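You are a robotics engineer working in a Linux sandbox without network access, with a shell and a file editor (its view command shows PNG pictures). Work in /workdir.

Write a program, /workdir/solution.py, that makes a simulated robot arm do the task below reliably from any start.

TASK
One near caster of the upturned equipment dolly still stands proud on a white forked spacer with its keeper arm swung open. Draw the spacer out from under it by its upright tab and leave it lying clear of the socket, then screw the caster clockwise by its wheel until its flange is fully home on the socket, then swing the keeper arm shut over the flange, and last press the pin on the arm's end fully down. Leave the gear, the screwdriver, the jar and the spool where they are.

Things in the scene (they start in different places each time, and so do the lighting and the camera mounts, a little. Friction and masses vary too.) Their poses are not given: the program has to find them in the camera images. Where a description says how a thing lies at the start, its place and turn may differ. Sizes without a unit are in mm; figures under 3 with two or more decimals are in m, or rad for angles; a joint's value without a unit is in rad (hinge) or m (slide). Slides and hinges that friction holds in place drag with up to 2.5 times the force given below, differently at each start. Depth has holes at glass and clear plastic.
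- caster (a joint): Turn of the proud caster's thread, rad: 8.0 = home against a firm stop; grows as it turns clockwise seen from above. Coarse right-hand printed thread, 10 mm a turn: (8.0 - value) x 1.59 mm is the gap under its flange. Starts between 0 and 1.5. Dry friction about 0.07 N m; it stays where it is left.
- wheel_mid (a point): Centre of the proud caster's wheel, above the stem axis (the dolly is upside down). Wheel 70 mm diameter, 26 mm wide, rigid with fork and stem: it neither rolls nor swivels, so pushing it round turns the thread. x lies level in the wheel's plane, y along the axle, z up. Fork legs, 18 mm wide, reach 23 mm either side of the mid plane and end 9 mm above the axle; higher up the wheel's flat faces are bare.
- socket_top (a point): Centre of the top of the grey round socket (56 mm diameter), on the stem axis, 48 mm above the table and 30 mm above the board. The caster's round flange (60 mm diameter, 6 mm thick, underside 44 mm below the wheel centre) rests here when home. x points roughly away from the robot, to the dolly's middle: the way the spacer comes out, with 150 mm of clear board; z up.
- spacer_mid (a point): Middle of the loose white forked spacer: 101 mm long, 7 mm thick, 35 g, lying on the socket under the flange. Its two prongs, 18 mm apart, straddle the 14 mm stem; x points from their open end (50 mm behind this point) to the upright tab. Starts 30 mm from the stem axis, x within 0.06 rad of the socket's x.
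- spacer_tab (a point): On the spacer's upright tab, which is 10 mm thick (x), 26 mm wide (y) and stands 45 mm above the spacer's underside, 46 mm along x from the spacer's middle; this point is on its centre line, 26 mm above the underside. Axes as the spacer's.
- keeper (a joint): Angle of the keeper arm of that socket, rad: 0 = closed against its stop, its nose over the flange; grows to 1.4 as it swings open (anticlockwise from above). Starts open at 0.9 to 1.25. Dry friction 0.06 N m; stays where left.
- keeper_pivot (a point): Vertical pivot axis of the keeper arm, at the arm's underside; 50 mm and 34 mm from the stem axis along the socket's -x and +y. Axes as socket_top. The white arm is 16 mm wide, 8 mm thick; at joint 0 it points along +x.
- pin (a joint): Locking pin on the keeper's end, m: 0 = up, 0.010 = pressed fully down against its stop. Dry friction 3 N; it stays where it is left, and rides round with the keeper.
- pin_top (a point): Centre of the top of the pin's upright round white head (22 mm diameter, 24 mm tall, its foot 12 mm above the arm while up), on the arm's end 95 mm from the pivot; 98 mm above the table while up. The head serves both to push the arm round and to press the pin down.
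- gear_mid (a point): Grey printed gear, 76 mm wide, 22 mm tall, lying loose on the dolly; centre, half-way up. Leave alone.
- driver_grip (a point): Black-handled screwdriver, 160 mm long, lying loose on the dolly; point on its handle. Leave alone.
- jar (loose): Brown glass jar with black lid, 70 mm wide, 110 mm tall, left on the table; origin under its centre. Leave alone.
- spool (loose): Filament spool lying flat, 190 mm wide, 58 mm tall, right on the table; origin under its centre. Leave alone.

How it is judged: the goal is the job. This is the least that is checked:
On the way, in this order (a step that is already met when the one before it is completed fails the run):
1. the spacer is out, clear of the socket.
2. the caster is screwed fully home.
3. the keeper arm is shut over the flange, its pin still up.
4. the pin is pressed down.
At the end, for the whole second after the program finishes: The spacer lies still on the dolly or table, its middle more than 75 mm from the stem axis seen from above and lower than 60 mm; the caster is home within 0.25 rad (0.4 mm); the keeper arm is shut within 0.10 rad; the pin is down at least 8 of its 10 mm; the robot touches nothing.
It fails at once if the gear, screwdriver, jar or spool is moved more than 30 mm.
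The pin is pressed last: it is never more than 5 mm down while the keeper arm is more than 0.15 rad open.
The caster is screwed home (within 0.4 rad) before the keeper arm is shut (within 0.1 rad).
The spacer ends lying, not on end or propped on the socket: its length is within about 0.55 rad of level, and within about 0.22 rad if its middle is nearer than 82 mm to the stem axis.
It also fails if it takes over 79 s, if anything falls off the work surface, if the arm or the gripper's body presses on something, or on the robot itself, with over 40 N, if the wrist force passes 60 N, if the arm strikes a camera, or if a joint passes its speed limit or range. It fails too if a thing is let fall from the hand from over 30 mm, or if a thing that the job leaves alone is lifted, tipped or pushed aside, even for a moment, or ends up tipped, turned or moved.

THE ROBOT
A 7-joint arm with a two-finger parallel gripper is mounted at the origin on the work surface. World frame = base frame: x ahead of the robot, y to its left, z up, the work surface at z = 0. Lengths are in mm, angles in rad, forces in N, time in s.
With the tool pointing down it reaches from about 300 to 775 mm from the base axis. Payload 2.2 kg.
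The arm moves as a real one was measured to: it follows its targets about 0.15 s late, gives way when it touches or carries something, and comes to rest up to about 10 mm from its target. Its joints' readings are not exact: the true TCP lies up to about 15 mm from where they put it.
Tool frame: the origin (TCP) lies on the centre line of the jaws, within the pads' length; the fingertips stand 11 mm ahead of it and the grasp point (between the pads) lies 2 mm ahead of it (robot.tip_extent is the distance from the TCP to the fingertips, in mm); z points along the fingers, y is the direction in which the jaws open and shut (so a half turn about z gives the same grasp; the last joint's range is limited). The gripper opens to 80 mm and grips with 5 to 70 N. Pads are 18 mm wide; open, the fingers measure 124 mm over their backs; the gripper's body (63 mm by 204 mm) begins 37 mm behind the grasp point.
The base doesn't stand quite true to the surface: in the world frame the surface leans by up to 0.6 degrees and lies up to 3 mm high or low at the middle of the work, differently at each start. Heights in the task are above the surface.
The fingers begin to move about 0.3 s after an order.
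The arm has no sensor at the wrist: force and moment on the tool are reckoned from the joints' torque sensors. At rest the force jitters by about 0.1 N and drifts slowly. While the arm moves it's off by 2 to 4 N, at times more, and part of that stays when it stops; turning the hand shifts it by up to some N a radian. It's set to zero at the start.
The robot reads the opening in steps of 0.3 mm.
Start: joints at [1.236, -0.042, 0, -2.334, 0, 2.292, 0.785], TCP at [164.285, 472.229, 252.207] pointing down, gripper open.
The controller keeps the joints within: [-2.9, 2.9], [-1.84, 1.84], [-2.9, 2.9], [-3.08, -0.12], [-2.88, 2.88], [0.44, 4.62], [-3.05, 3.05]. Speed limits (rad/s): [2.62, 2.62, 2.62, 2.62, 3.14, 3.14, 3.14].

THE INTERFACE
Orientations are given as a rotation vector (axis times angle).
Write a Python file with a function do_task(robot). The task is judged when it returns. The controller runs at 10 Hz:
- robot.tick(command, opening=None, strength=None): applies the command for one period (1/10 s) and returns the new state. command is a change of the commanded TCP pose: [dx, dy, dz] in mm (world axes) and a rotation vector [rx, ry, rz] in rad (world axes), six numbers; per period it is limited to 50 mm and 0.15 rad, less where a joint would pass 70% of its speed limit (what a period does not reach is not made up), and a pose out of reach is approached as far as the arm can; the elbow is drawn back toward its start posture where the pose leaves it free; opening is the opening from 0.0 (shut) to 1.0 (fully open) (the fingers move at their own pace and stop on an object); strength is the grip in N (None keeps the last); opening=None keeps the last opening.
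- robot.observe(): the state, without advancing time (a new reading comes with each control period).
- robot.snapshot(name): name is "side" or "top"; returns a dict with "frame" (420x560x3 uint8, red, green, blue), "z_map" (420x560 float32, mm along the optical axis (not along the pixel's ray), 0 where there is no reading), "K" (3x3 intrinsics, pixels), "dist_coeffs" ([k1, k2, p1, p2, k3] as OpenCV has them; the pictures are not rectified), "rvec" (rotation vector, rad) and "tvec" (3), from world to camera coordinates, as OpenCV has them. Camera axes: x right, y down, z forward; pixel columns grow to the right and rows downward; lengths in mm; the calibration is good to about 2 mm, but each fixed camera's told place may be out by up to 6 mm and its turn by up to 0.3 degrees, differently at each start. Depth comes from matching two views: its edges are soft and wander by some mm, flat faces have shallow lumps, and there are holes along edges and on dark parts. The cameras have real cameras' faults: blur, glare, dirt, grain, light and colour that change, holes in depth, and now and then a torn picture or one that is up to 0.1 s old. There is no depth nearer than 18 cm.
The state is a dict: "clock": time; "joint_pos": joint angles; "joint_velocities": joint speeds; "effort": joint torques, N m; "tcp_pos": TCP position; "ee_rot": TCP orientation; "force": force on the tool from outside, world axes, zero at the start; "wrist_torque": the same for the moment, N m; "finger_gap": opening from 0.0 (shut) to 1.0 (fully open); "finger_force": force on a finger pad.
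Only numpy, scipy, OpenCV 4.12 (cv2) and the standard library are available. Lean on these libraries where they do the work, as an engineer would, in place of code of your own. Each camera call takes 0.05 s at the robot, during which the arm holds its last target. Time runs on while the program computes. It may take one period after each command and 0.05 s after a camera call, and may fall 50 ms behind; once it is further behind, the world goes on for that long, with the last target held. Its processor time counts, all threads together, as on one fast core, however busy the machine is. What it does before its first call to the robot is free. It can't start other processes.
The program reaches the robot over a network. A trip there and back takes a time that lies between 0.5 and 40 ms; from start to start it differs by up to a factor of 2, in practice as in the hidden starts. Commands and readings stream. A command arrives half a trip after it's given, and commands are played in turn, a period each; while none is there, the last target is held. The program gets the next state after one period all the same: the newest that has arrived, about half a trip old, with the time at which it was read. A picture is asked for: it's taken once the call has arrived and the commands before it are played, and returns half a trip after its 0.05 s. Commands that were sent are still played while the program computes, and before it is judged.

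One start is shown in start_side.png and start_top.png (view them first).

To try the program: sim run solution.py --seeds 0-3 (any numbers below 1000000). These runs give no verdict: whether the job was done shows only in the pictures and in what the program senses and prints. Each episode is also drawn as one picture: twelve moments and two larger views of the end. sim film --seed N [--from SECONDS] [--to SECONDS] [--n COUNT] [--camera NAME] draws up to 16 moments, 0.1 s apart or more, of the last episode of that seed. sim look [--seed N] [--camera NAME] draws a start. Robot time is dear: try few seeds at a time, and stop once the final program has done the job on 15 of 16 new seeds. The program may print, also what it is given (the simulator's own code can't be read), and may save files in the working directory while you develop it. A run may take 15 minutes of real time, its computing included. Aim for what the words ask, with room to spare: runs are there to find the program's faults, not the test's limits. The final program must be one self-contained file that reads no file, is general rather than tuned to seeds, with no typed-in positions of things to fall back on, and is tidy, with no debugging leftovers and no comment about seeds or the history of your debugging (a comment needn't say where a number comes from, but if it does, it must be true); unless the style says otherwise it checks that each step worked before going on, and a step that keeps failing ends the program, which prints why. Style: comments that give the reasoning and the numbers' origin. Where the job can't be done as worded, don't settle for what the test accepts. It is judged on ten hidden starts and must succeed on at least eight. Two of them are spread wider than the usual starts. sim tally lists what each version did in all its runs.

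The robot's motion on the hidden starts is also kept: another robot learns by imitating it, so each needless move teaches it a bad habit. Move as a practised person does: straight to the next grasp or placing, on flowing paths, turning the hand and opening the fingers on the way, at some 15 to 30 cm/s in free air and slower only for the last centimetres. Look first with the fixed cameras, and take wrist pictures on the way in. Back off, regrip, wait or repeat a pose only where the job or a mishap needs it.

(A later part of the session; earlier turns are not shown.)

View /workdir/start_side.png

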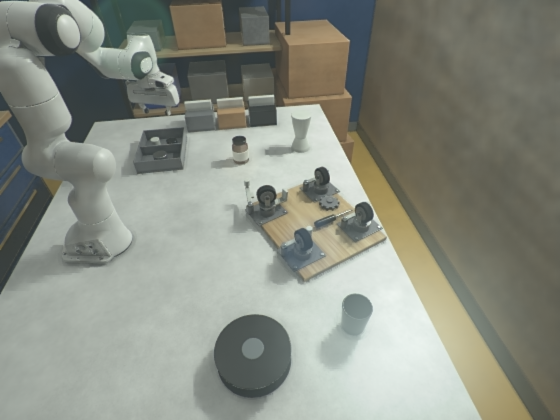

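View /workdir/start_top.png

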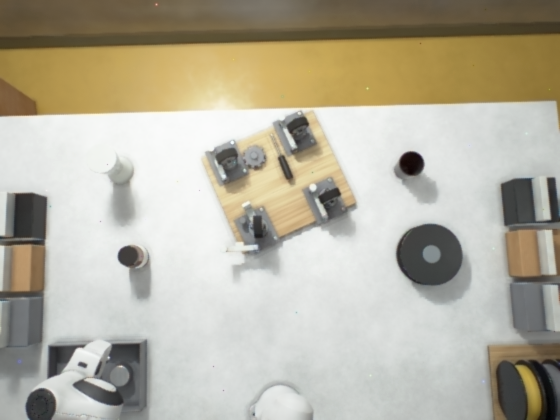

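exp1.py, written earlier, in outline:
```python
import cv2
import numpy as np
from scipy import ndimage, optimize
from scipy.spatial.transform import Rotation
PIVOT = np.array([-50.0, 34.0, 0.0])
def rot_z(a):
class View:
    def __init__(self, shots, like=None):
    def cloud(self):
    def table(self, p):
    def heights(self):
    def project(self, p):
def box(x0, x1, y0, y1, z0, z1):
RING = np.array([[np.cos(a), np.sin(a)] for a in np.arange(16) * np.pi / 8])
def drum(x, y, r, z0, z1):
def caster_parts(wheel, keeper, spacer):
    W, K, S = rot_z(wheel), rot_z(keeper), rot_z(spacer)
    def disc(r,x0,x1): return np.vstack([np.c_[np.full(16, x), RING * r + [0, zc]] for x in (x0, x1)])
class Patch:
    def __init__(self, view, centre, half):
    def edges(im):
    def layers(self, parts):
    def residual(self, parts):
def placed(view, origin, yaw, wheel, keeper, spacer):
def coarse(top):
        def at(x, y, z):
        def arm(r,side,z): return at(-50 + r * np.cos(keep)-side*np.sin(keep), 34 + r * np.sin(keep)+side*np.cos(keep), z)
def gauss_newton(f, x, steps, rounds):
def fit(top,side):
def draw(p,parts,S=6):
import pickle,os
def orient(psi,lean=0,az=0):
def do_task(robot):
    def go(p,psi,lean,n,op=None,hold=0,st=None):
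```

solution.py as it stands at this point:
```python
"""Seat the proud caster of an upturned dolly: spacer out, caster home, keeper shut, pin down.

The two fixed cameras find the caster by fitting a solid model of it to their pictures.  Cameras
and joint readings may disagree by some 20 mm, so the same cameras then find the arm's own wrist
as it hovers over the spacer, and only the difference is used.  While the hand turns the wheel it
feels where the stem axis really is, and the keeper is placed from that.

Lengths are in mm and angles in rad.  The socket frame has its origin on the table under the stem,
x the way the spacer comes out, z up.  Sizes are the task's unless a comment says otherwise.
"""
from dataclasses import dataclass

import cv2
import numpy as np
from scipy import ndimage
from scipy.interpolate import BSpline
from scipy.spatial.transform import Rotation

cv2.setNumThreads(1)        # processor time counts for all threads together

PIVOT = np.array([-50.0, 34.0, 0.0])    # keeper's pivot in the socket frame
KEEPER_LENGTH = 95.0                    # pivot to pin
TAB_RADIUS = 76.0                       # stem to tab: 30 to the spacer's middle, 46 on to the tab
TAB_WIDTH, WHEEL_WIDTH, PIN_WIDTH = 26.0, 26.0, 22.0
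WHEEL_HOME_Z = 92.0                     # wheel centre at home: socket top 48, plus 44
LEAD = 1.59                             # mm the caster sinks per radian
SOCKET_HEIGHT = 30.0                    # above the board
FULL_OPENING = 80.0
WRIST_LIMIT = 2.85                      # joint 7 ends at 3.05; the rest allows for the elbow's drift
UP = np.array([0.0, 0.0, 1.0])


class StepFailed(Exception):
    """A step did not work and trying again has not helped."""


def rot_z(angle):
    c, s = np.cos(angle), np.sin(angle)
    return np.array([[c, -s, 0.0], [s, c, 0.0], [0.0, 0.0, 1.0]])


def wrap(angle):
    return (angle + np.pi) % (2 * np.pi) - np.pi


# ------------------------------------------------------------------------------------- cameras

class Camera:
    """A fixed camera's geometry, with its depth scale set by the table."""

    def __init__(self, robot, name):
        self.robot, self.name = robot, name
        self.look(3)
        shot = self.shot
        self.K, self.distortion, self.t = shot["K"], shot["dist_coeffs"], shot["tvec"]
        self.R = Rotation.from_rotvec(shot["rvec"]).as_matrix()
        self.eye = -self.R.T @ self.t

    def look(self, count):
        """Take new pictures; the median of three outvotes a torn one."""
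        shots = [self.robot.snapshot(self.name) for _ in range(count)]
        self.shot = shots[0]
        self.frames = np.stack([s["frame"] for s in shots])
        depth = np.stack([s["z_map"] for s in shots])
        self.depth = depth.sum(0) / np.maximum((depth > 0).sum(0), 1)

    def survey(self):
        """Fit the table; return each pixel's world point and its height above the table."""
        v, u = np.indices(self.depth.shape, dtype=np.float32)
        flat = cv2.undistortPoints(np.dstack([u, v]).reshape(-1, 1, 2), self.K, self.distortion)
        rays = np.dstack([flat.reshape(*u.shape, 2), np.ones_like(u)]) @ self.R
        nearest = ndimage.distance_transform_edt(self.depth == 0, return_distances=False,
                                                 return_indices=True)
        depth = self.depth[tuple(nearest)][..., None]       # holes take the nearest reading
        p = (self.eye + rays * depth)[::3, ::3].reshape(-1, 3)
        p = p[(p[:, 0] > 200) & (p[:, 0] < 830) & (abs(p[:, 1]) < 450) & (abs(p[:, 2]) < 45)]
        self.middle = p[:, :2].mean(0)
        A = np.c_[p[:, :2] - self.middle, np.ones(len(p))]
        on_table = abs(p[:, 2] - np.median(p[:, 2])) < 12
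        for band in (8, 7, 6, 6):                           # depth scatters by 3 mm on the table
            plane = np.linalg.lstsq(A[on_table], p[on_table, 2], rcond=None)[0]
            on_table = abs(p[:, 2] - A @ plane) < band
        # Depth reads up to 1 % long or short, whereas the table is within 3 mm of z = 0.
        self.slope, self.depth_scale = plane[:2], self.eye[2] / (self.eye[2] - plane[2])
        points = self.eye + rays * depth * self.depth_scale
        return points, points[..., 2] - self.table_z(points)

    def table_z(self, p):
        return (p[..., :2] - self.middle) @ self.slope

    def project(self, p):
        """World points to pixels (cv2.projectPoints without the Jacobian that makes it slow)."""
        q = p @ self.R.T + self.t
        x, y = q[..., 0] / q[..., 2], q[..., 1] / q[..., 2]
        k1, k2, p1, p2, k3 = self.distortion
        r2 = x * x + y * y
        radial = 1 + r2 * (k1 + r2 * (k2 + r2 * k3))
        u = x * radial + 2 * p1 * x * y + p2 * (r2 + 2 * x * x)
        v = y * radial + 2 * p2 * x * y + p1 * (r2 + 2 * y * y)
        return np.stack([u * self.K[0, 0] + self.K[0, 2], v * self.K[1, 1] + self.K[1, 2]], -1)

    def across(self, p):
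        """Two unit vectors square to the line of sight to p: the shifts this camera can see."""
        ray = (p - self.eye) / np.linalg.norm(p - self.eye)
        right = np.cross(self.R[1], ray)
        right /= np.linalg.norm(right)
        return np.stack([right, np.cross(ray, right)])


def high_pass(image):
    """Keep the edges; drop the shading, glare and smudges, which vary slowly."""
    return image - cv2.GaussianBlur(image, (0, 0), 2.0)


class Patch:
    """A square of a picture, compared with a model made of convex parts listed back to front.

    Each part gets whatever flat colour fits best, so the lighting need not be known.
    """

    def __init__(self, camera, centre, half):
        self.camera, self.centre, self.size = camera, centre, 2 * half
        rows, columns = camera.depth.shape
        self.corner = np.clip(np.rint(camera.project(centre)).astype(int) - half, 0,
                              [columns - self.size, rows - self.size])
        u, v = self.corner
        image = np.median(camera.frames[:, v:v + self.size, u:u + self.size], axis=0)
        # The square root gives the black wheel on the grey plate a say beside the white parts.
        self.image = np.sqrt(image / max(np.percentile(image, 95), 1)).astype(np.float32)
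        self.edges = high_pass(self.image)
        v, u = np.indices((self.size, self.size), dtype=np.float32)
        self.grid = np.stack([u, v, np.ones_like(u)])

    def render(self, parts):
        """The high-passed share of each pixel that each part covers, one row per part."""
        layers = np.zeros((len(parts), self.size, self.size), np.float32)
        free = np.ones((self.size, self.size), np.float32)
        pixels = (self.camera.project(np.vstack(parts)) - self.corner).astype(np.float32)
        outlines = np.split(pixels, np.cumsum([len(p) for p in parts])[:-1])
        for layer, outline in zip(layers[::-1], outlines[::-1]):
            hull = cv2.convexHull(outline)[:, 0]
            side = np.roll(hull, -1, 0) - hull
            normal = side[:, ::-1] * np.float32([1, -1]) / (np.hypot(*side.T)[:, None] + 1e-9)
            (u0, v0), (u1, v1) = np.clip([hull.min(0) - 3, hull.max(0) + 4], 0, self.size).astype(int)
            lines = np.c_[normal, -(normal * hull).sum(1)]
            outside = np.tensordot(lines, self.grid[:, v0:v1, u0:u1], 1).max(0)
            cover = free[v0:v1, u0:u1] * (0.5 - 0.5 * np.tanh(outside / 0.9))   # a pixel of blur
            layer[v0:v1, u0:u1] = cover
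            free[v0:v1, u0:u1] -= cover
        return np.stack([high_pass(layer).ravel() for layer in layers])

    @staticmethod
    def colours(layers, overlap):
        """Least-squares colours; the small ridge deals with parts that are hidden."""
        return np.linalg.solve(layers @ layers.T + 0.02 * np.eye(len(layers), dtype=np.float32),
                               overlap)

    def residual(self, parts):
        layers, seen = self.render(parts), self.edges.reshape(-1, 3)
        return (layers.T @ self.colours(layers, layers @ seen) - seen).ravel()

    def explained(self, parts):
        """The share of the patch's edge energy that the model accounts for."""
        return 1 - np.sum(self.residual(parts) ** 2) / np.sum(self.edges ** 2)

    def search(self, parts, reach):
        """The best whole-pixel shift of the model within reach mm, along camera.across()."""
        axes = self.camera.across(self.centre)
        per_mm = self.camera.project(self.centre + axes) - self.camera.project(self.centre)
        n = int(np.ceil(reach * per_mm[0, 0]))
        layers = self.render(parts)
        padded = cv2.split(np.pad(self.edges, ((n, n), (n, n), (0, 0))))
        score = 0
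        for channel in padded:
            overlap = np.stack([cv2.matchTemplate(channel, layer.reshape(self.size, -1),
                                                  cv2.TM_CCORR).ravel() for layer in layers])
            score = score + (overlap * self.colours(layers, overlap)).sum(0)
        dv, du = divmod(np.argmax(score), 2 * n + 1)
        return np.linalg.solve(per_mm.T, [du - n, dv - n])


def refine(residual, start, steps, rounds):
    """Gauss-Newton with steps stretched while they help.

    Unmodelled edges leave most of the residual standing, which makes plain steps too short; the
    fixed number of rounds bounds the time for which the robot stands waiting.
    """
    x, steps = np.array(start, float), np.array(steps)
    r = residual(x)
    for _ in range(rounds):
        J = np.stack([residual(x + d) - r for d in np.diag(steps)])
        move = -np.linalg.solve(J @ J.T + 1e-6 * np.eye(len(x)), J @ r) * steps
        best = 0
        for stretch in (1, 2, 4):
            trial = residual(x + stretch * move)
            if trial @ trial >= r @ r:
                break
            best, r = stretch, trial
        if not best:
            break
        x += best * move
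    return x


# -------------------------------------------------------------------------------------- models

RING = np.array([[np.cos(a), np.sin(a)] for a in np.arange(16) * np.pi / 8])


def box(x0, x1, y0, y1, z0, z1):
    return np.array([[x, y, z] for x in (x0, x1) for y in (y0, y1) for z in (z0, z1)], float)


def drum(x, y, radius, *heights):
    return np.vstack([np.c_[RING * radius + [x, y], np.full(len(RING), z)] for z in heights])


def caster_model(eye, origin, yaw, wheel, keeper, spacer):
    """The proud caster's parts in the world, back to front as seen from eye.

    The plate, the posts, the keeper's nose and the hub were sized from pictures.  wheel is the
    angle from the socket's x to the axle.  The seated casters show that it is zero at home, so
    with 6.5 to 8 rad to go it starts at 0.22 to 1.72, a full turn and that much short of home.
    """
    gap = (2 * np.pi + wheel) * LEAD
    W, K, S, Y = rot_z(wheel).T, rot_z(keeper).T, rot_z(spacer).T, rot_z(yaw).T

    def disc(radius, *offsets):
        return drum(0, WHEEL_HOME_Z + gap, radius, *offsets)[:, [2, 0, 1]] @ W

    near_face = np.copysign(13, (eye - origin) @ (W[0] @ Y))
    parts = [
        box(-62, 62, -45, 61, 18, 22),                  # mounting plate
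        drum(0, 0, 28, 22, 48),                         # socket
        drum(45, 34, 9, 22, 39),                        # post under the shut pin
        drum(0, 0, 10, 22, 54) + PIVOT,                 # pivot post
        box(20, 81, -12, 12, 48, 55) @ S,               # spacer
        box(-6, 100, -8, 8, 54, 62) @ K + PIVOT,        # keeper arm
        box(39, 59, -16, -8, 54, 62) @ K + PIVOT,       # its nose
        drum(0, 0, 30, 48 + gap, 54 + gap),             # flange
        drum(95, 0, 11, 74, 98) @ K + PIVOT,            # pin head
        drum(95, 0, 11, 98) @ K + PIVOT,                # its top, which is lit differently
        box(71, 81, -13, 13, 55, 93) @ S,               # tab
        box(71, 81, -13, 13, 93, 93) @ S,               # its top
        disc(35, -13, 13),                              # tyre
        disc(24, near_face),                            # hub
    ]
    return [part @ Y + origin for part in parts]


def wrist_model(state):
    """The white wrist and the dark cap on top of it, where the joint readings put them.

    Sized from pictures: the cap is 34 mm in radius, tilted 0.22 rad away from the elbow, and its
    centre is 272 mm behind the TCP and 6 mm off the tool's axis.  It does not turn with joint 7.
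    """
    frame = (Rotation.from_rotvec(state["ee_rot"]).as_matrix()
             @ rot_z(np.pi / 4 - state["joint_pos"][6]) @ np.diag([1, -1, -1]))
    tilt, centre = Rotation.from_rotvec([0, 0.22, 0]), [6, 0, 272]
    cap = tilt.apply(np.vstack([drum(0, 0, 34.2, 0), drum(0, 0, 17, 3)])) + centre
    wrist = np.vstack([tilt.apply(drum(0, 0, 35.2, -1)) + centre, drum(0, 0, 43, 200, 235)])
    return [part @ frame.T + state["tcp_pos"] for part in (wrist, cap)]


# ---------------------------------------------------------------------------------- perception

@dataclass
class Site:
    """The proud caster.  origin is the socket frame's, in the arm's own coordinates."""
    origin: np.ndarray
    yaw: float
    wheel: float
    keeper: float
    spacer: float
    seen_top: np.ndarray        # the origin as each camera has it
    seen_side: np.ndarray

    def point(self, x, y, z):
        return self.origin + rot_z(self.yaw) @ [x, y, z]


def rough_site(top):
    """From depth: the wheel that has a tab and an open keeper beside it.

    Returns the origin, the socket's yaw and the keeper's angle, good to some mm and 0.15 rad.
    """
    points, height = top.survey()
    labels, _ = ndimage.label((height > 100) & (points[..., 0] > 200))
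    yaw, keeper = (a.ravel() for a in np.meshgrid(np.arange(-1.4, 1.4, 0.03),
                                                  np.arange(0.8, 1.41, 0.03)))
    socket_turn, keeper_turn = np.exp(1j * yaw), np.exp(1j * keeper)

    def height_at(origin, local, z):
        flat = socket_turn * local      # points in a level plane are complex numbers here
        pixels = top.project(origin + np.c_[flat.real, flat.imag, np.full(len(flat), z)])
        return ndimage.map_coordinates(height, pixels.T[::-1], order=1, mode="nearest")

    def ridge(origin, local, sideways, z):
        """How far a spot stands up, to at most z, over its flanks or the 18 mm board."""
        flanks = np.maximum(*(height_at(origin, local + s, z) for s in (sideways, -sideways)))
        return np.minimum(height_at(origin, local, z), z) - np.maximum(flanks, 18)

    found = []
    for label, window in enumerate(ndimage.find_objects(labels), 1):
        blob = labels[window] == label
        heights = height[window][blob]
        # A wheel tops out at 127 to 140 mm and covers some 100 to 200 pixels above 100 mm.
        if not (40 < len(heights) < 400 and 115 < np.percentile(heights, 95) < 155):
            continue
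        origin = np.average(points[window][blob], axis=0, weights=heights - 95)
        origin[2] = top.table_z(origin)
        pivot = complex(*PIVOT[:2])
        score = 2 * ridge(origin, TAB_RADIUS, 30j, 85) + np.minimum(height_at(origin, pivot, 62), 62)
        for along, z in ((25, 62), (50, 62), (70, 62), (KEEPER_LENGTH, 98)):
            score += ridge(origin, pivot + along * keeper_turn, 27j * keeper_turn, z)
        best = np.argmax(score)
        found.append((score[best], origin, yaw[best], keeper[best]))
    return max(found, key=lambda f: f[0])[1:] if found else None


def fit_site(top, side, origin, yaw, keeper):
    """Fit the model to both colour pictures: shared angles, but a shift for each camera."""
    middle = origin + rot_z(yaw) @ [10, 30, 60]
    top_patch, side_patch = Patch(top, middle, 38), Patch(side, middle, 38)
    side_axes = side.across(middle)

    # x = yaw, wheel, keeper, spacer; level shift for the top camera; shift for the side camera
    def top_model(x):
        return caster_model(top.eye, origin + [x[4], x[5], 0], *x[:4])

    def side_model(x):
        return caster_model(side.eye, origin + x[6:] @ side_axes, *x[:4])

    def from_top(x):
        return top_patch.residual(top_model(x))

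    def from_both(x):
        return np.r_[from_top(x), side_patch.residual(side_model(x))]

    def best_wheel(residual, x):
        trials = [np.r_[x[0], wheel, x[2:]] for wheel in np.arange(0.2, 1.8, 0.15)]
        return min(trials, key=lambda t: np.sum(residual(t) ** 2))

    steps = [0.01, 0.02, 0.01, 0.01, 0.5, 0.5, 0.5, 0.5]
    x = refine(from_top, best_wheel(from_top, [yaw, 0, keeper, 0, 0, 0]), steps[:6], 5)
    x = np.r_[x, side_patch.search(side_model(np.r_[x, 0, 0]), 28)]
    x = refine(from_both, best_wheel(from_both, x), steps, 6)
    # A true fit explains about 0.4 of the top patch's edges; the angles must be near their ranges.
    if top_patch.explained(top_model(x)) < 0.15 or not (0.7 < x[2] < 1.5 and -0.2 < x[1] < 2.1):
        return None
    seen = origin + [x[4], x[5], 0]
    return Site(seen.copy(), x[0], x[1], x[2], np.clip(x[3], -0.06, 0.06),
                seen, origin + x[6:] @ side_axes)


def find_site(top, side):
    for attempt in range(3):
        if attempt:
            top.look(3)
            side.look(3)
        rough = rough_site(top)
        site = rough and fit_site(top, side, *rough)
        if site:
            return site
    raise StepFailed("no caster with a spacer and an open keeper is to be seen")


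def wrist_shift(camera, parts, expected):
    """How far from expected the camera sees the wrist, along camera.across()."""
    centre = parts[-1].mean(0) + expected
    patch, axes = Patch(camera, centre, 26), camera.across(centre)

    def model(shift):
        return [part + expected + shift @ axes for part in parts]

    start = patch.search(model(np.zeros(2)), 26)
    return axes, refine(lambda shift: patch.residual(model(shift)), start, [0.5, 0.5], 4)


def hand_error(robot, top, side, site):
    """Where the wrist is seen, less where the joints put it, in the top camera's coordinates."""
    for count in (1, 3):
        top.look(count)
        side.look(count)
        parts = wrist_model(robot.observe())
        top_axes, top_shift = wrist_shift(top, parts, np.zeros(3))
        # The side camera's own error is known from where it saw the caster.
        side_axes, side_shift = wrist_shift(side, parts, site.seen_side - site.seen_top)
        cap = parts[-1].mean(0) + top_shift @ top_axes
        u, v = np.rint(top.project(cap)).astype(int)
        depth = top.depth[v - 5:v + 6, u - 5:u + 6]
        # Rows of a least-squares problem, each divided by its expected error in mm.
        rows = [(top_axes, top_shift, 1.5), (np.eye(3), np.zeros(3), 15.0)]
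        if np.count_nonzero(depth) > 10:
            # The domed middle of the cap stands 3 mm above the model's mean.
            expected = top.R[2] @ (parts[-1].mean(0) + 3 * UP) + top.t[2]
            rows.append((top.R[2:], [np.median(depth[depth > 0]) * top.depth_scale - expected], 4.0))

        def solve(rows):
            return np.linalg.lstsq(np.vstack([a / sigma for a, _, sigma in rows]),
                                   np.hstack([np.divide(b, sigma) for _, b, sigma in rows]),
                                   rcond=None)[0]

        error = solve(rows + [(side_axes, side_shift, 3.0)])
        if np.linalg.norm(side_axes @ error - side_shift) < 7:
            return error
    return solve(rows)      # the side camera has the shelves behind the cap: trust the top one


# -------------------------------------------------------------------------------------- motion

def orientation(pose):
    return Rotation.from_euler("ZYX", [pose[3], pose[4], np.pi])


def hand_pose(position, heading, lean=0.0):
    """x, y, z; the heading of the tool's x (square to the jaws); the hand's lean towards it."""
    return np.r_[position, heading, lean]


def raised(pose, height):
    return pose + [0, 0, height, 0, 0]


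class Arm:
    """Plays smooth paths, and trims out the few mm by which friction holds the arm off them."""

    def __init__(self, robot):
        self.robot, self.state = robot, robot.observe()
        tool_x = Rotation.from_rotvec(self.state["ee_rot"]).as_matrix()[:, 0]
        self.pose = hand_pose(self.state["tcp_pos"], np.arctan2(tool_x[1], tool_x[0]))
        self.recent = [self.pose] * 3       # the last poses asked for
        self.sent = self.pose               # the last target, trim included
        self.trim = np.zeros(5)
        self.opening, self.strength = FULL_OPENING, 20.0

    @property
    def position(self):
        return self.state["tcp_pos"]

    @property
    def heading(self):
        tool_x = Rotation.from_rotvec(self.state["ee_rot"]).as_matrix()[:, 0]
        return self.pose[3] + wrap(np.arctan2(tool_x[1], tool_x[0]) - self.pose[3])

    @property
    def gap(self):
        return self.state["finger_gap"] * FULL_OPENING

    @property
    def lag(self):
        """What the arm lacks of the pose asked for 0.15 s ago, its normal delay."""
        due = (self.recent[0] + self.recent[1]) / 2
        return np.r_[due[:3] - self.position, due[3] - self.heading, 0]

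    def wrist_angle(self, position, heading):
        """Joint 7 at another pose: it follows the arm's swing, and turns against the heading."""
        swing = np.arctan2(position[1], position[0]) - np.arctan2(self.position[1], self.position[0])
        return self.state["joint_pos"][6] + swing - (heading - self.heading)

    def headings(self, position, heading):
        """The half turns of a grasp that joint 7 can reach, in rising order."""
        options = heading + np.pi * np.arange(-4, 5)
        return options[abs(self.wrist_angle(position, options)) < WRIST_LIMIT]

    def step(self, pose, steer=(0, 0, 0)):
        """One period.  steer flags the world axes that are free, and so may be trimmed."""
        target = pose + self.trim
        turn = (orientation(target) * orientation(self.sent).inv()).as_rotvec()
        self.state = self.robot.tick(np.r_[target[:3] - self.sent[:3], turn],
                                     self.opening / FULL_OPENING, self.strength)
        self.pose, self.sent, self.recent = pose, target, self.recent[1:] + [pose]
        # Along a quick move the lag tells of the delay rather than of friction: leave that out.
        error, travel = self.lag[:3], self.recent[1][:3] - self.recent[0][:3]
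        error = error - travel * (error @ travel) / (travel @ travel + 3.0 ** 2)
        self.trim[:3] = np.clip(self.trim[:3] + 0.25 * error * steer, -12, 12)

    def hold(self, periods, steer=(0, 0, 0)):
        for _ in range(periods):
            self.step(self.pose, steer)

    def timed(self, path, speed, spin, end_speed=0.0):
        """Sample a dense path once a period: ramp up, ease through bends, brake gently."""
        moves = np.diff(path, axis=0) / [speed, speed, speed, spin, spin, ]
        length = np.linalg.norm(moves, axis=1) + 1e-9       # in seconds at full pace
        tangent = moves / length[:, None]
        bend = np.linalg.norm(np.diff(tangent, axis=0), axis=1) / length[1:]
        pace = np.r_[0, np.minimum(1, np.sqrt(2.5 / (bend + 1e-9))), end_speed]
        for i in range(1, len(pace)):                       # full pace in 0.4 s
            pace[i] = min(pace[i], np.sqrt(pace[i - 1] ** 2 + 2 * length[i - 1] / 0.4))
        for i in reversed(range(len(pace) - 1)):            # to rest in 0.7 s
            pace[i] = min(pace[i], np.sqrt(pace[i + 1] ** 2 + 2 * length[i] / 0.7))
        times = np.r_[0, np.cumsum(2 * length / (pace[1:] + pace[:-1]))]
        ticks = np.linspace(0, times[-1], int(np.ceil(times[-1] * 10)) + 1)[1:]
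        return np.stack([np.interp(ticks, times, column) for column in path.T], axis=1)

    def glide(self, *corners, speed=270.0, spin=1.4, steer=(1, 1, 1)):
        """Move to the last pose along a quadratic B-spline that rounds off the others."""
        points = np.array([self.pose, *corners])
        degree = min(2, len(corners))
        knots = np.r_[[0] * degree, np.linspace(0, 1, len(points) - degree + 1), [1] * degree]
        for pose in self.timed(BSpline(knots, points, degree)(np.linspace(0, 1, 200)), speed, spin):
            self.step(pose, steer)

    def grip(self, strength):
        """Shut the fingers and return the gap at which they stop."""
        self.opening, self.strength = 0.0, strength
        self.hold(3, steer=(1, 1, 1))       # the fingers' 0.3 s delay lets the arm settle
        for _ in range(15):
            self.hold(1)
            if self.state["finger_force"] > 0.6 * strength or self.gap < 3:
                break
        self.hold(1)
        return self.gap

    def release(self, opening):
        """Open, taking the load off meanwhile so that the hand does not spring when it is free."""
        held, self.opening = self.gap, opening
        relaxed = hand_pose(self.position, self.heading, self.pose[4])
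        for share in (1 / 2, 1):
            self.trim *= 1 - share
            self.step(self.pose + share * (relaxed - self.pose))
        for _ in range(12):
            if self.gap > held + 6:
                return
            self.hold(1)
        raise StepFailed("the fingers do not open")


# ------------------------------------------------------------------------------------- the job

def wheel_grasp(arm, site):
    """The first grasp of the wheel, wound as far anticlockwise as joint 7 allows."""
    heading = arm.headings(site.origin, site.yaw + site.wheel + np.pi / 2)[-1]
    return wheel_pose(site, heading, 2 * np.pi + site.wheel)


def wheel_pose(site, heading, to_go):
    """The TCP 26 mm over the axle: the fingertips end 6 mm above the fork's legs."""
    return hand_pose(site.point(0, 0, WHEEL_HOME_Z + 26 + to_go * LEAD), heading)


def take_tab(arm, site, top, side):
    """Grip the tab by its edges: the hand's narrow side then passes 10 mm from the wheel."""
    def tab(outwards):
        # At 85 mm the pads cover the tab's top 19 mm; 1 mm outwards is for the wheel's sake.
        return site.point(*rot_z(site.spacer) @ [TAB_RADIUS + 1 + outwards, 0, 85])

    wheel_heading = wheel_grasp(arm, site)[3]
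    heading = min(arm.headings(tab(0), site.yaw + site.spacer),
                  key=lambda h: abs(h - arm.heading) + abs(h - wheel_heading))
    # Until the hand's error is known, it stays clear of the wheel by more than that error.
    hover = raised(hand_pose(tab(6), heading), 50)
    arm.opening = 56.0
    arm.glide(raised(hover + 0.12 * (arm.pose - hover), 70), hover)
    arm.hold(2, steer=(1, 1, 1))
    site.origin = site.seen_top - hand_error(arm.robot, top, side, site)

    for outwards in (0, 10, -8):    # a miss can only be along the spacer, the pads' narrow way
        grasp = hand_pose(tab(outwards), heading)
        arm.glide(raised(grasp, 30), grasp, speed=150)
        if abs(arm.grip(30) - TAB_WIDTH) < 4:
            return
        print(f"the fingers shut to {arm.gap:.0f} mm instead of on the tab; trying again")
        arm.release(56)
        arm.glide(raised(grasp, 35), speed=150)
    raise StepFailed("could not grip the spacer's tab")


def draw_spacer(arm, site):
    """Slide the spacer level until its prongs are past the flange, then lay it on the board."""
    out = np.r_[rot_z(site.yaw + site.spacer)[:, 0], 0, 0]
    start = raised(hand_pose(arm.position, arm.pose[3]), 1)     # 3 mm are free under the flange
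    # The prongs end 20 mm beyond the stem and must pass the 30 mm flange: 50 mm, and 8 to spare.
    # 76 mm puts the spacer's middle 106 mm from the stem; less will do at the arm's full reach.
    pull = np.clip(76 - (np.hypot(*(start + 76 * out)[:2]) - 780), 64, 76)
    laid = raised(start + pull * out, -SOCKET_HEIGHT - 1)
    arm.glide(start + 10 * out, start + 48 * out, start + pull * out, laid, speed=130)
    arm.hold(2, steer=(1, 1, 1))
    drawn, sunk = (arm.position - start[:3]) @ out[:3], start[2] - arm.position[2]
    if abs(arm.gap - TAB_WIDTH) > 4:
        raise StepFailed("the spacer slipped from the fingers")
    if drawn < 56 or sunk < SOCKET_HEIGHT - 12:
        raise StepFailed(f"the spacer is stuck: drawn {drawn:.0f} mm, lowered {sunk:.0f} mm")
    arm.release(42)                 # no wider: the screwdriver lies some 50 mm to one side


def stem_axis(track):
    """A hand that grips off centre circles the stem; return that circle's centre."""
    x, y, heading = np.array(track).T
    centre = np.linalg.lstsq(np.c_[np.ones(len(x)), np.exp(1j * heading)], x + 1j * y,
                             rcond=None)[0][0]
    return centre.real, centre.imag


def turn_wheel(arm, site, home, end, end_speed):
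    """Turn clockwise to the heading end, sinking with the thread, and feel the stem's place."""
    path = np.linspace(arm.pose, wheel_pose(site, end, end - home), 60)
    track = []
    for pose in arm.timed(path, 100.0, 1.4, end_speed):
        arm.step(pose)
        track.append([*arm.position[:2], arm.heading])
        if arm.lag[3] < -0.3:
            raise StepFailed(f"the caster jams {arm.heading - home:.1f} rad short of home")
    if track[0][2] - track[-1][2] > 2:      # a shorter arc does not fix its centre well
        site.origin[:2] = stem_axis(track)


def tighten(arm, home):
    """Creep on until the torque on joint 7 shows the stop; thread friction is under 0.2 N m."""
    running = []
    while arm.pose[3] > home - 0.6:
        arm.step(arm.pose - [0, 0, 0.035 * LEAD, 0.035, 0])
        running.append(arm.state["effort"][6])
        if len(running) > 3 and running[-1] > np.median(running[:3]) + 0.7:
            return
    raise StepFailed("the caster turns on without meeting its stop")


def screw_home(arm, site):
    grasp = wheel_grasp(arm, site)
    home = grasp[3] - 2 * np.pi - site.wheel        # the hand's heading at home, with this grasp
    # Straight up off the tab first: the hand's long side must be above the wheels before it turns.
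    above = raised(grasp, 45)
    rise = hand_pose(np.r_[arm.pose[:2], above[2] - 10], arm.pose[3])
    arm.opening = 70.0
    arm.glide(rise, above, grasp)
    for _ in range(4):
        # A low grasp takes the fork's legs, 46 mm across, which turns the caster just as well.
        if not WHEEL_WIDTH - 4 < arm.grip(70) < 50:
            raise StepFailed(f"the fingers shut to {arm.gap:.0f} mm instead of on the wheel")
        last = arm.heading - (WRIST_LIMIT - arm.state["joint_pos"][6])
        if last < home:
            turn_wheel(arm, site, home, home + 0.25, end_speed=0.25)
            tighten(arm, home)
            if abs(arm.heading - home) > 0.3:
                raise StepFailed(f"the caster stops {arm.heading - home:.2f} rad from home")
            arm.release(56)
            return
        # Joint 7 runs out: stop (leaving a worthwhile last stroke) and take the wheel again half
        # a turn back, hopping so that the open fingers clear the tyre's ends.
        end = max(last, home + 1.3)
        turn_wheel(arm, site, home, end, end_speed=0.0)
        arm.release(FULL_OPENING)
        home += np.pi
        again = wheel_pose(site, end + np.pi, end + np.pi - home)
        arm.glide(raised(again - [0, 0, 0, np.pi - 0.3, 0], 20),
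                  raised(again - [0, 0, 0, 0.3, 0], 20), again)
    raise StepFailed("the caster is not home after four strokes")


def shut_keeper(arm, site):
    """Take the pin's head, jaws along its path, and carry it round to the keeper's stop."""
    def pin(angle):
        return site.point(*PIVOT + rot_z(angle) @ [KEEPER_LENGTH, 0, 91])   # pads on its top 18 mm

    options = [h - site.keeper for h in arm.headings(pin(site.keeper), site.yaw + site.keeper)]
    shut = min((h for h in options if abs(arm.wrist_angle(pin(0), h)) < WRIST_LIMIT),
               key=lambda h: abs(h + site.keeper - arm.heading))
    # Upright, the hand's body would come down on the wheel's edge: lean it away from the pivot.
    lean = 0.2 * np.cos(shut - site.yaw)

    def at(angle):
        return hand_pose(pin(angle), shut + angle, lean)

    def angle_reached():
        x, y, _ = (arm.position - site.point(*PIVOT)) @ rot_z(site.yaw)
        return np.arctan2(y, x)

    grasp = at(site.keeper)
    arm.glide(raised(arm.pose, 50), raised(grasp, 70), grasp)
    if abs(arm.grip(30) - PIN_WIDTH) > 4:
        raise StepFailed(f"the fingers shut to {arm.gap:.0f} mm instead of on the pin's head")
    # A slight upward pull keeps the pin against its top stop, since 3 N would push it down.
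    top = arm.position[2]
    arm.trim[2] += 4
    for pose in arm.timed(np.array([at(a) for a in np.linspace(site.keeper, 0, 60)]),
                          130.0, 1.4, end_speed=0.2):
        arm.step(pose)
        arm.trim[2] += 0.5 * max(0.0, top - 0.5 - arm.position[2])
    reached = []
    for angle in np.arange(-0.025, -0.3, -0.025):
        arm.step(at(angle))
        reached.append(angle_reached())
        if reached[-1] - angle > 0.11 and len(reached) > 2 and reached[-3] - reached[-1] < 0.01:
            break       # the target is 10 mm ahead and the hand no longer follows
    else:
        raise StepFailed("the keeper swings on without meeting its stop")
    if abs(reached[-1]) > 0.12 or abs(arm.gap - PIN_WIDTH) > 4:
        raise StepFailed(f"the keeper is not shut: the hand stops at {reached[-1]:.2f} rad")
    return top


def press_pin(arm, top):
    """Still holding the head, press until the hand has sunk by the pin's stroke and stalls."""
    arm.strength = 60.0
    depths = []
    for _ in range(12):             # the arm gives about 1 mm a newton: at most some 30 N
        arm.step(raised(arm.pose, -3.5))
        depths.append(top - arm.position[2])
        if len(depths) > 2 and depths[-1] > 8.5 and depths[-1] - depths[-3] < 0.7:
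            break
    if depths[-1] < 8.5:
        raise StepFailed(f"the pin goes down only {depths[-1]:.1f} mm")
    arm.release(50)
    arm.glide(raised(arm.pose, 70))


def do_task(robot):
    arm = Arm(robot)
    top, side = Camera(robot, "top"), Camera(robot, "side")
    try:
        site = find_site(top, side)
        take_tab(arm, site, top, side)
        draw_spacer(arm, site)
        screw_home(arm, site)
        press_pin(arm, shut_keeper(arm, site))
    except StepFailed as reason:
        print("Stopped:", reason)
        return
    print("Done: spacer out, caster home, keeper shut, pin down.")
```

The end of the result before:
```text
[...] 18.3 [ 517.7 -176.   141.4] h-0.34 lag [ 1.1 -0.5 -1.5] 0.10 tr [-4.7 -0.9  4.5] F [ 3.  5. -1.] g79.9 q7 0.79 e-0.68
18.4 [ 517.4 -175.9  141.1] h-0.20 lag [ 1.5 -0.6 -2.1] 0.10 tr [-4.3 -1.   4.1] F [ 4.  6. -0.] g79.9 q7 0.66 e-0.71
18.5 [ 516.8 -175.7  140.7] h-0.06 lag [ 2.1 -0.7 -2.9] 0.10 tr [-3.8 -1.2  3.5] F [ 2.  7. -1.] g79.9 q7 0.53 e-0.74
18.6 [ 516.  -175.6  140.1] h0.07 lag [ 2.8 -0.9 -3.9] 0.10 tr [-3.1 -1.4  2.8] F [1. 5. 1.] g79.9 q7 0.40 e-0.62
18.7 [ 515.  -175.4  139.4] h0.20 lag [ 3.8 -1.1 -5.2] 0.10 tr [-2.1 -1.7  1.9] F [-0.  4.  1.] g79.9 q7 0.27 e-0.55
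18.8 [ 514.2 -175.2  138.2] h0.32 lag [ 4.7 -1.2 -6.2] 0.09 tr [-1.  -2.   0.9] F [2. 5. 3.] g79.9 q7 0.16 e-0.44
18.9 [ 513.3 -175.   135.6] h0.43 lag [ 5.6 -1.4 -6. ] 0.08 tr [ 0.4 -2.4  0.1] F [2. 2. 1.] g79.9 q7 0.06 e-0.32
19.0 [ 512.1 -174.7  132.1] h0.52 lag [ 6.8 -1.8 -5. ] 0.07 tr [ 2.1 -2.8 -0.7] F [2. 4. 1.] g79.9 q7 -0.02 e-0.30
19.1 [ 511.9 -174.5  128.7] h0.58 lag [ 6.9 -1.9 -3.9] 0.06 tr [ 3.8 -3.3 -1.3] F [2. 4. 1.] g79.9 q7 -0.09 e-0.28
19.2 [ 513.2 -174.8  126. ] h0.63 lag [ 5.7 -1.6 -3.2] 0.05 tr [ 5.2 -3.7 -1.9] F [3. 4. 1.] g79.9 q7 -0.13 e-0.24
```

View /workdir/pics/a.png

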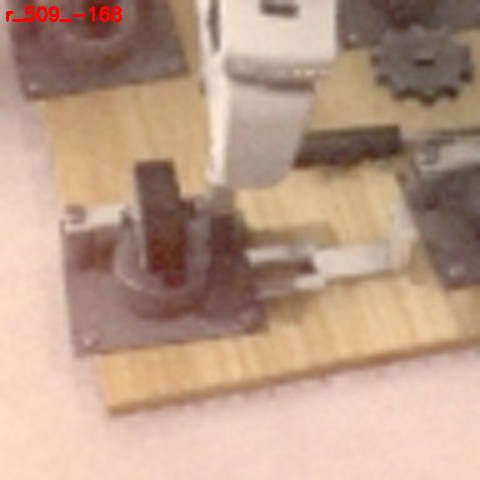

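```bash
cd /workdir; cat > fr.py <<'E'
import pickle,sys,numpy as np,glob
from scipy.spatial.transform import Rotation as R
from solution import orientation
np.set_printoptions(precision=4,suppress=True,linewidth=220)
DH=[(0,333,0),(0,0,-1),(0,316,1),(82.5,0,1),(-82.5,384,-1),(0,0,1),(88,0,1)]
def jac(q):
    Rm=np.eye(3);p=np.zeros(3);ax=[];o=[]
    for (a,d,al),t in zip(DH,q):
        p=p+Rm[:,0]*a;Rm=Rm@R.from_euler('XZ',[al*np.pi/2,t]).as_matrix();p=p+Rm[:,2]*d;ax.append(Rm[:,2]);o.append(p)
    tcp=p+Rm[:,2]*210.4
    return tcp,np.vstack([np.cross(ax,tcp-np.array(o)).T,np.array(ax).T])
for f in sys.argv[1:]:
    d=pickle.load(open(f'data/{f}.pkl','rb'));L=d['log']
    print(jac(L[50][4]['joint_pos'])[0]-L[50][4]['tcp_pos'])
    A=[];b=[];W=np.array([1,1,1,200,200,200])
    for i in range(3,len(L)):
        s=L[i][4]
        if s['finger_force']>1 or L[i-3][4]['finger_force']>1: continue
        c=[L[j][0]+L[j-1][1] for j in(i-1,i-2)];c=(c[0]+c[1])/2
        e=np.r_[c[:3]-s['tcp_pos'],(orientation(c)*R.from_rotvec(s['ee_rot']).inv()).as_rotvec()]
        J=jac(s['joint_pos'])[1];v=s['joint_velocities']
        if np.abs(v).max()<.05: continue
        A.append(np.hstack([J*np.tanh(v/.02),J*v])*W[:,None]);b.append(e*W)
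    A=np.array(A);b=np.array(b);x=np.linalg.lstsq(A.reshape(-1,14),b.ravel(),rcond=None)[0]
    print(x[:7],x[7:]);print(b.std(0),(b-A@x).std(0))
E
python3 fr.py r_509_-168
```

```text
[-0.0303  0.0238 -2.1997]
[0.0029 0.0046 0.0006 0.0031 0.0091 0.0114 0.0146] [0.0005 0.0626 0.0064 0.0598 0.0693 0.1155 0.0534]
[6.9067 2.0391 4.8055 2.2262 2.8365 8.7454] [3.3936 1.5584 3.2926 2.2521 1.7959 1.7287]
```

```bash
cd /workdir; cat > fr2.py <<'E'
import pickle,sys,numpy as np
sys.argv,fs=sys.argv[:1],sys.argv[1:]
from fr import *
W=np.array([1,1,1,200,200,200])
def rows(f):
    d=pickle.load(open(f'data/{f}.pkl','rb'));L=d['log']
    if f[0]=='e':
        from exp1 import orient
        yaw=d['fit'][2][2];return [(c,orient(*a,yaw),s) for c,a,s in L]
    return [((L[j][0]+L[j-1][1])[:3],orientation(L[j][0]),L[j][4]) for j in range(1,len(L))]
for f in fs:
  L=rows(f)
  for width in(.001,.003):
    z=np.zeros(7);Z=[];V=[];Js=[]
    for i in range(len(L)):
        J=jac(L[i][2]['joint_pos'])[1];p=L[max(i-1,0)]
        dq=np.linalg.pinv(J)@np.r_[L[i][0]-p[0],(L[i][1]*p[1].inv()).as_rotvec()]
        z=np.clip(z+dq/width,-1,1);Z.append(z);V.append(dq*10);Js.append(J)
    A=[];b=[]
    for i in range(5,len(L)):
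        s=L[i][2]
        if max(L[j][2]['finger_force'] for j in range(i-4,i+1))>1 or s['clock']-L[i-3][2]['clock']>.35: continue
        e=np.r_[L[i-1][0]-s['tcp_pos'],(L[i-1][1]*R.from_rotvec(s['ee_rot']).inv()).as_rotvec()];J=Js[i]
        A.append(np.hstack([J*Z[i-2],J*V[i-1],J*(V[i-1]-V[i-3])])*W[:,None]);b.append(e*W)
    A=np.array(A);b=np.array(b);x=np.linalg.solve(A.reshape(-1,21).T@A.reshape(-1,21)+np.eye(21)*100,A.reshape(-1,21).T@b.ravel())
    print(f,width);print(x.reshape(3,7));print((b-A@x).std(0))
E
python3 fr2.py r_509_-168 e0 e1
```

```text
r_509_-168 0.001
[[-0.0003  0.0025 -0.0012  0.0026  0.0062  0.0037  0.0046]
 [ 0.064   0.1274  0.0602  0.1234  0.1359  0.1983  0.113 ]
 [ 0.0281 -0.0251  0.0316 -0.008  -0.0619 -0.1087 -0.0456]]
[2.9251 1.5985 3.2116 2.0067 1.7019 1.9993]
r_509_-168 0.003
[[-0.0007  0.0039 -0.0016  0.0027  0.0059  0.0073  0.0056]
 [ 0.0659  0.1222  0.0623  0.1212  0.1362  0.1832  0.1122]
 [ 0.0263 -0.0224  0.0294 -0.0115 -0.0631 -0.1034 -0.045 ]]
[2.7384 1.5474 3.1648 1.8761 1.7027 1.9719]
e0 0.001
[[-0.0005  0.0023 -0.0032 -0.0008  0.0088  0.0126  0.0091]
 [ 0.0624  0.1401  0.0548  0.1514  0.1611  0.172   0.1021]
 [ 0.0027 -0.0164 -0.006  -0.0355 -0.0387 -0.0648 -0.0461]]
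[2.9483 1.2832 2.385  2.3641 1.6564 1.1399]
e0 0.003
[[-0.0019  0.0024 -0.0039 -0.0011  0.0086  0.0127  0.0086]
 [ 0.0707  0.1401  0.0552  0.1525  0.161   0.1715  0.1023]
 [ 0.0012 -0.0171 -0.0013 -0.0381 -0.0371 -0.0654 -0.0461]]
[2.9075 1.3197 2.3896 2.3352 1.6217 1.1317]
e1 0.001
[[-0.0001  0.0006 -0.0005 -0.0017  0.0002  0.0118 -0.0009]
 [ 0.0618  0.1404  0.0487  0.1368  0.1594  0.1469  0.1061]
 [-0.0079 -0.0128  0.0066 -0.0229 -0.0613 -0.0477 -0.0598]]
[3.2104 1.5686 2.5517 2.0359 2.3859 1.7665]
e1 0.003
[[ 0.0001  0.0006 -0.0004 -0.0013  0.0004  0.013  -0.0004]
 [ 0.0615  0.1406  0.0481  0.1368  0.1584  0.1445  0.1057]
 [-0.0086 -0.0131  0.0068 -0.0234 -0.0609 -0.0454 -0.0593]]
[3.199  1.5802 2.5455 2.0035 2.3188 1.758 ]
```

```bash
cd /workdir; python3 - <<'E'
s=open('solution.py').read()
def rep(a,b):
    global s
    assert s.count(a)==1,a
    s=s.replace(a,b)
def between(a,b,new):
    global s
    i=s.index(a);j=s.index(b,i);s=s[:i]+new+s[j:]
rep('''        self.trim = np.zeros(5)
''','''        self.trim = np.zeros(3)
        self.sway = 0.0                     # outward offset of the target, see glide()
''')
between('    def step(self, pose, steer','    def timed(','''    def step(self, pose, steer=False):
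        """One period.  steer trims the target by the lag, which is only right in free air."""
        outward = np.r_[pose[:2], 0] / np.hypot(*pose[:2])
        target = pose + np.r_[self.trim + self.sway * outward, 0, 0]
        turn = (orientation(target) * orientation(self.sent).inv()).as_rotvec()
        self.state = self.robot.tick(np.r_[target[:3] - self.sent[:3], turn],
                                     self.opening / FULL_OPENING, self.strength)
        self.pose, self.sent, self.recent = pose, target, self.recent[1:] + [pose]
        if steer:
            # Along a quick move the lag tells of the delay rather than of friction: leave that out.
            error, travel = self.lag[:3], self.recent[1][:3] - self.recent[0][:3]
            error = error - travel * (error @ travel) / (travel @ travel + 3.0 ** 2)
            self.trim = np.clip(self.trim + 0.25 * error, -12, 12)

    def hold(self, periods, steer=False):
        for _ in range(periods):
            self.step(self.pose, steer)

''')
rep("    def timed(self, path,","    @staticmethod\n    def timed(path,")
rep("spin, spin, ]","spin, spin]")
between('    def glide(','    def grip(','''    def glide(self, *corners, speed=270.0, steered=8):
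        """Move to the last pose along a quadratic B-spline that rounds off the others.

        Friction's pull changes with the direction of travel, so an old trim is let fade and only
        the last periods, steered in number, are trimmed.
        """
        points = np.array([self.pose, *corners])
        degree = min(2, len(corners))
        knots = np.r_[[0] * degree, np.linspace(0, 1, len(points) - degree + 1), [1] * degree]
        poses = self.timed(BSpline(knots, points, degree)(np.linspace(0, 1, 200)), speed, SPIN)
        for i, pose in enumerate(poses):
            # Measured: the hand drifts some 5 mm towards the base as it sinks, away as it rises.
            self.sway = np.clip(self.sway - 0.6 * (pose[2] - self.pose[2]), -5, 5)
            steer = len(poses) - i <= steered
            if not steer:
                self.trim *= 0.7
            self.step(pose, steer)

''')
rep("UP = np","SPIN = 1.4                              # rad/s, just under the controller's 0.15 rad a period\nUP = np")
rep("self.hold(3, steer=(1, 1, 1))       #","self.hold(3, steer=True)            #")
between('    def release(','        for _ in range(12):\n            if self.gap','''    def release(self, opening, keep=0.0):
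        """Open, shedding all but the share keep of the load so that the hand does not spring."""
        held, self.opening = self.gap, opening
        loaded, relaxed = self.sent, hand_pose(self.position, self.heading, self.pose[4])
        self.trim, self.sway = np.zeros(3), 0.0
        for share in ((1 + keep) / 2, keep):
            self.step(relaxed + share * (loaded - relaxed))
''')
between('def wheel_grasp(','def wheel_pose(','''def take(arm, site, grasp, strength, gaps, nudges, name):
    """Grip at the pose just reached; on a miss, move the site by each nudge in turn and try again.

    A nudge is in the hand's heading frame.  Along the jaws the fingers find the part by
    themselves, so a miss is across them or in height.
    """
    opening, origin = arm.opening, site.origin.copy()
    for nudge in [*nudges, None]:
        if gaps[0] < arm.grip(strength) < gaps[1]:
            return
        print(f"The fingers shut to {arm.gap:.0f} mm instead of on {name}.")
        arm.release(opening)
        if nudge is not None:
            shift = rot_z(grasp[3]) @ nudge
            site.origin, again = origin + shift, grasp + np.r_[shift, 0, 0]
            arm.glide(raised(arm.pose, 30), raised(again, 30), again, speed=100)
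    raise StepFailed(f"could not grip {name}")


def wheel_grasp(arm, site):
    """The first grasp of the wheel, wound as far anticlockwise as joint 7 allows."""
    heading = arm.headings(site.origin, site.yaw + site.wheel + np.pi / 2)[-1]
    return wheel_pose(site, heading, 2 * np.pi + site.wheel)


''')
between("    arm.hold(2, steer=(1, 1, 1))\n    site.origin","def draw_spacer",'''    arm.hold(2)
    site.origin = site.seen_top - hand_error(arm.robot, top, side, site)
    grasp = hand_pose(tab(0), heading)
    arm.glide(raised(grasp, 30), grasp, speed=150)
    away = np.cos(heading - site.yaw)       # +1 or -1: the tool's x points away from the wheel or at it
    take(arm, site, grasp, 30, (TAB_WIDTH - 4, TAB_WIDTH + 4),
         [(10 * away, 0, -5), (-8 * away, 0, -5)], "the spacer's tab")


''')
rep("arm.glide(raised(hover + 0.12 * (arm.pose - hover), 70), hover)","arm.glide(raised(hover + 0.1 * (arm.pose - hover), 70), hover, steered=0)")
between("    laid = raised","    drawn, sunk",'''    # The prongs' ends may land on the 4 mm plate before the tab's end is on the board.
    laid = raised(start + pull * out, -SOCKET_HEIGHT + 1)
    arm.glide(start + 10 * out, start + 48 * out, start + pull * out, laid, speed=130, steered=99)
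    arm.hold(2)
''')
rep("arm.timed(path, 100.0, 1.4, end_speed)","arm.timed(path, 100.0, SPIN, end_speed)")
rep("130.0, 1.4, end_speed","130.0, SPIN, end_speed")
between("        if not WHEEL_WIDTH - 4","        last =",'''        take(arm, site, arm.pose, 70, (WHEEL_WIDTH - 4, 50), [(0, 0, -10)], "the wheel")
''')
rep("home + 0.25, end_speed","home + 0.18, end_speed")
rep("abs(arm.heading - home) > 0.3","abs(arm.heading - home) > 0.2")
between("    if abs(arm.grip(30) - PIN_WIDTH)","    # A slight up",'''    take(arm, site, grasp, 30, (PIN_WIDTH - 4, PIN_WIDTH + 4),
         [(9, 0, -4), (-9, 0, -4)], "the pin's head")
''')
rep("        arm.step(at(angle))\n","        arm.step(hand_pose(pin(angle), shut, lean))\n")
rep("    arm.release(50)\n","    arm.release(50, keep=0.3)       # still bearing on both stops until the fingers are off\n")
open('solution.py','w').write(s)
E
cat solution.py dbg_tail.py > dbg.py; sim run dbg.py --seeds 7,11,1,0 | grep -v drawn
```

```text
seed 7: ran (32.72 s, 0.57 s of it while the program computed)
  peaks (forces smoothed over 0.04 s; joint_speed as a share of its limit): {'wrist_N': 20.42, 'joint_speed': 0.44}
  printed:
    site [615. -47.   1.] [ 0.03  0.89  1.08 -0.01]
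    hand_error [-5.2  0.3 -0.5]
    felt - expected [ 0.8 -0.6]
    felt - expected [ 2.1 -1.3]
    Done: spacer out, caster home, keeper shut, pin down.
    r_615_-47
seed 11: ran (35.91 s, 0.57 s of it while the program computed)
  peaks (forces smoothed over 0.04 s; joint_speed as a share of its limit): {'wrist_N': 19.68, 'joint_speed': 0.43}
  printed:
    site [394. 294.  -1.] [-0.21  0.4   0.97 -0.02]
    hand_error [-12.5  -4.4   5.8]
    felt - expected [3. 1.]
    felt - expected [4.4 1.6]
    Done: spacer out, caster home, keeper shut, pin down.
    r_394_294
seed 1: ran (33.17 s, 0.58 s of it while the program computed)
  peaks (forces smoothed over 0.04 s; joint_speed as a share of its limit): {'wrist_N': 24.84, 'joint_speed': 0.44}
  printed:
    site [487. -22.   0.] [0.64 0.63 1.1  0.06]
    hand_error [-12.9   7.6   2.9]
    felt - expected [ 3. -3.]
    Done: spacer out, caster home, keeper shut, pin down.
    r_487_-22
seed 0: ran (29.28 s, 0.47 s of it while the program computed)
  peaks (forces smoothed over 0.04 s; joint_speed as a share of its limit): {'wrist_N': 10.29, 'joint_speed': 0.44}
  printed:
    site [506.  30.   0.] [-0.44  1.05  1.25  0.03]
    hand_error [-0.7  2.3  0.1]
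    felt - expected [ 3.4 -1.5]
    Stopped: the caster stops -0.23 rad from home
    r_506_30
4 run
```

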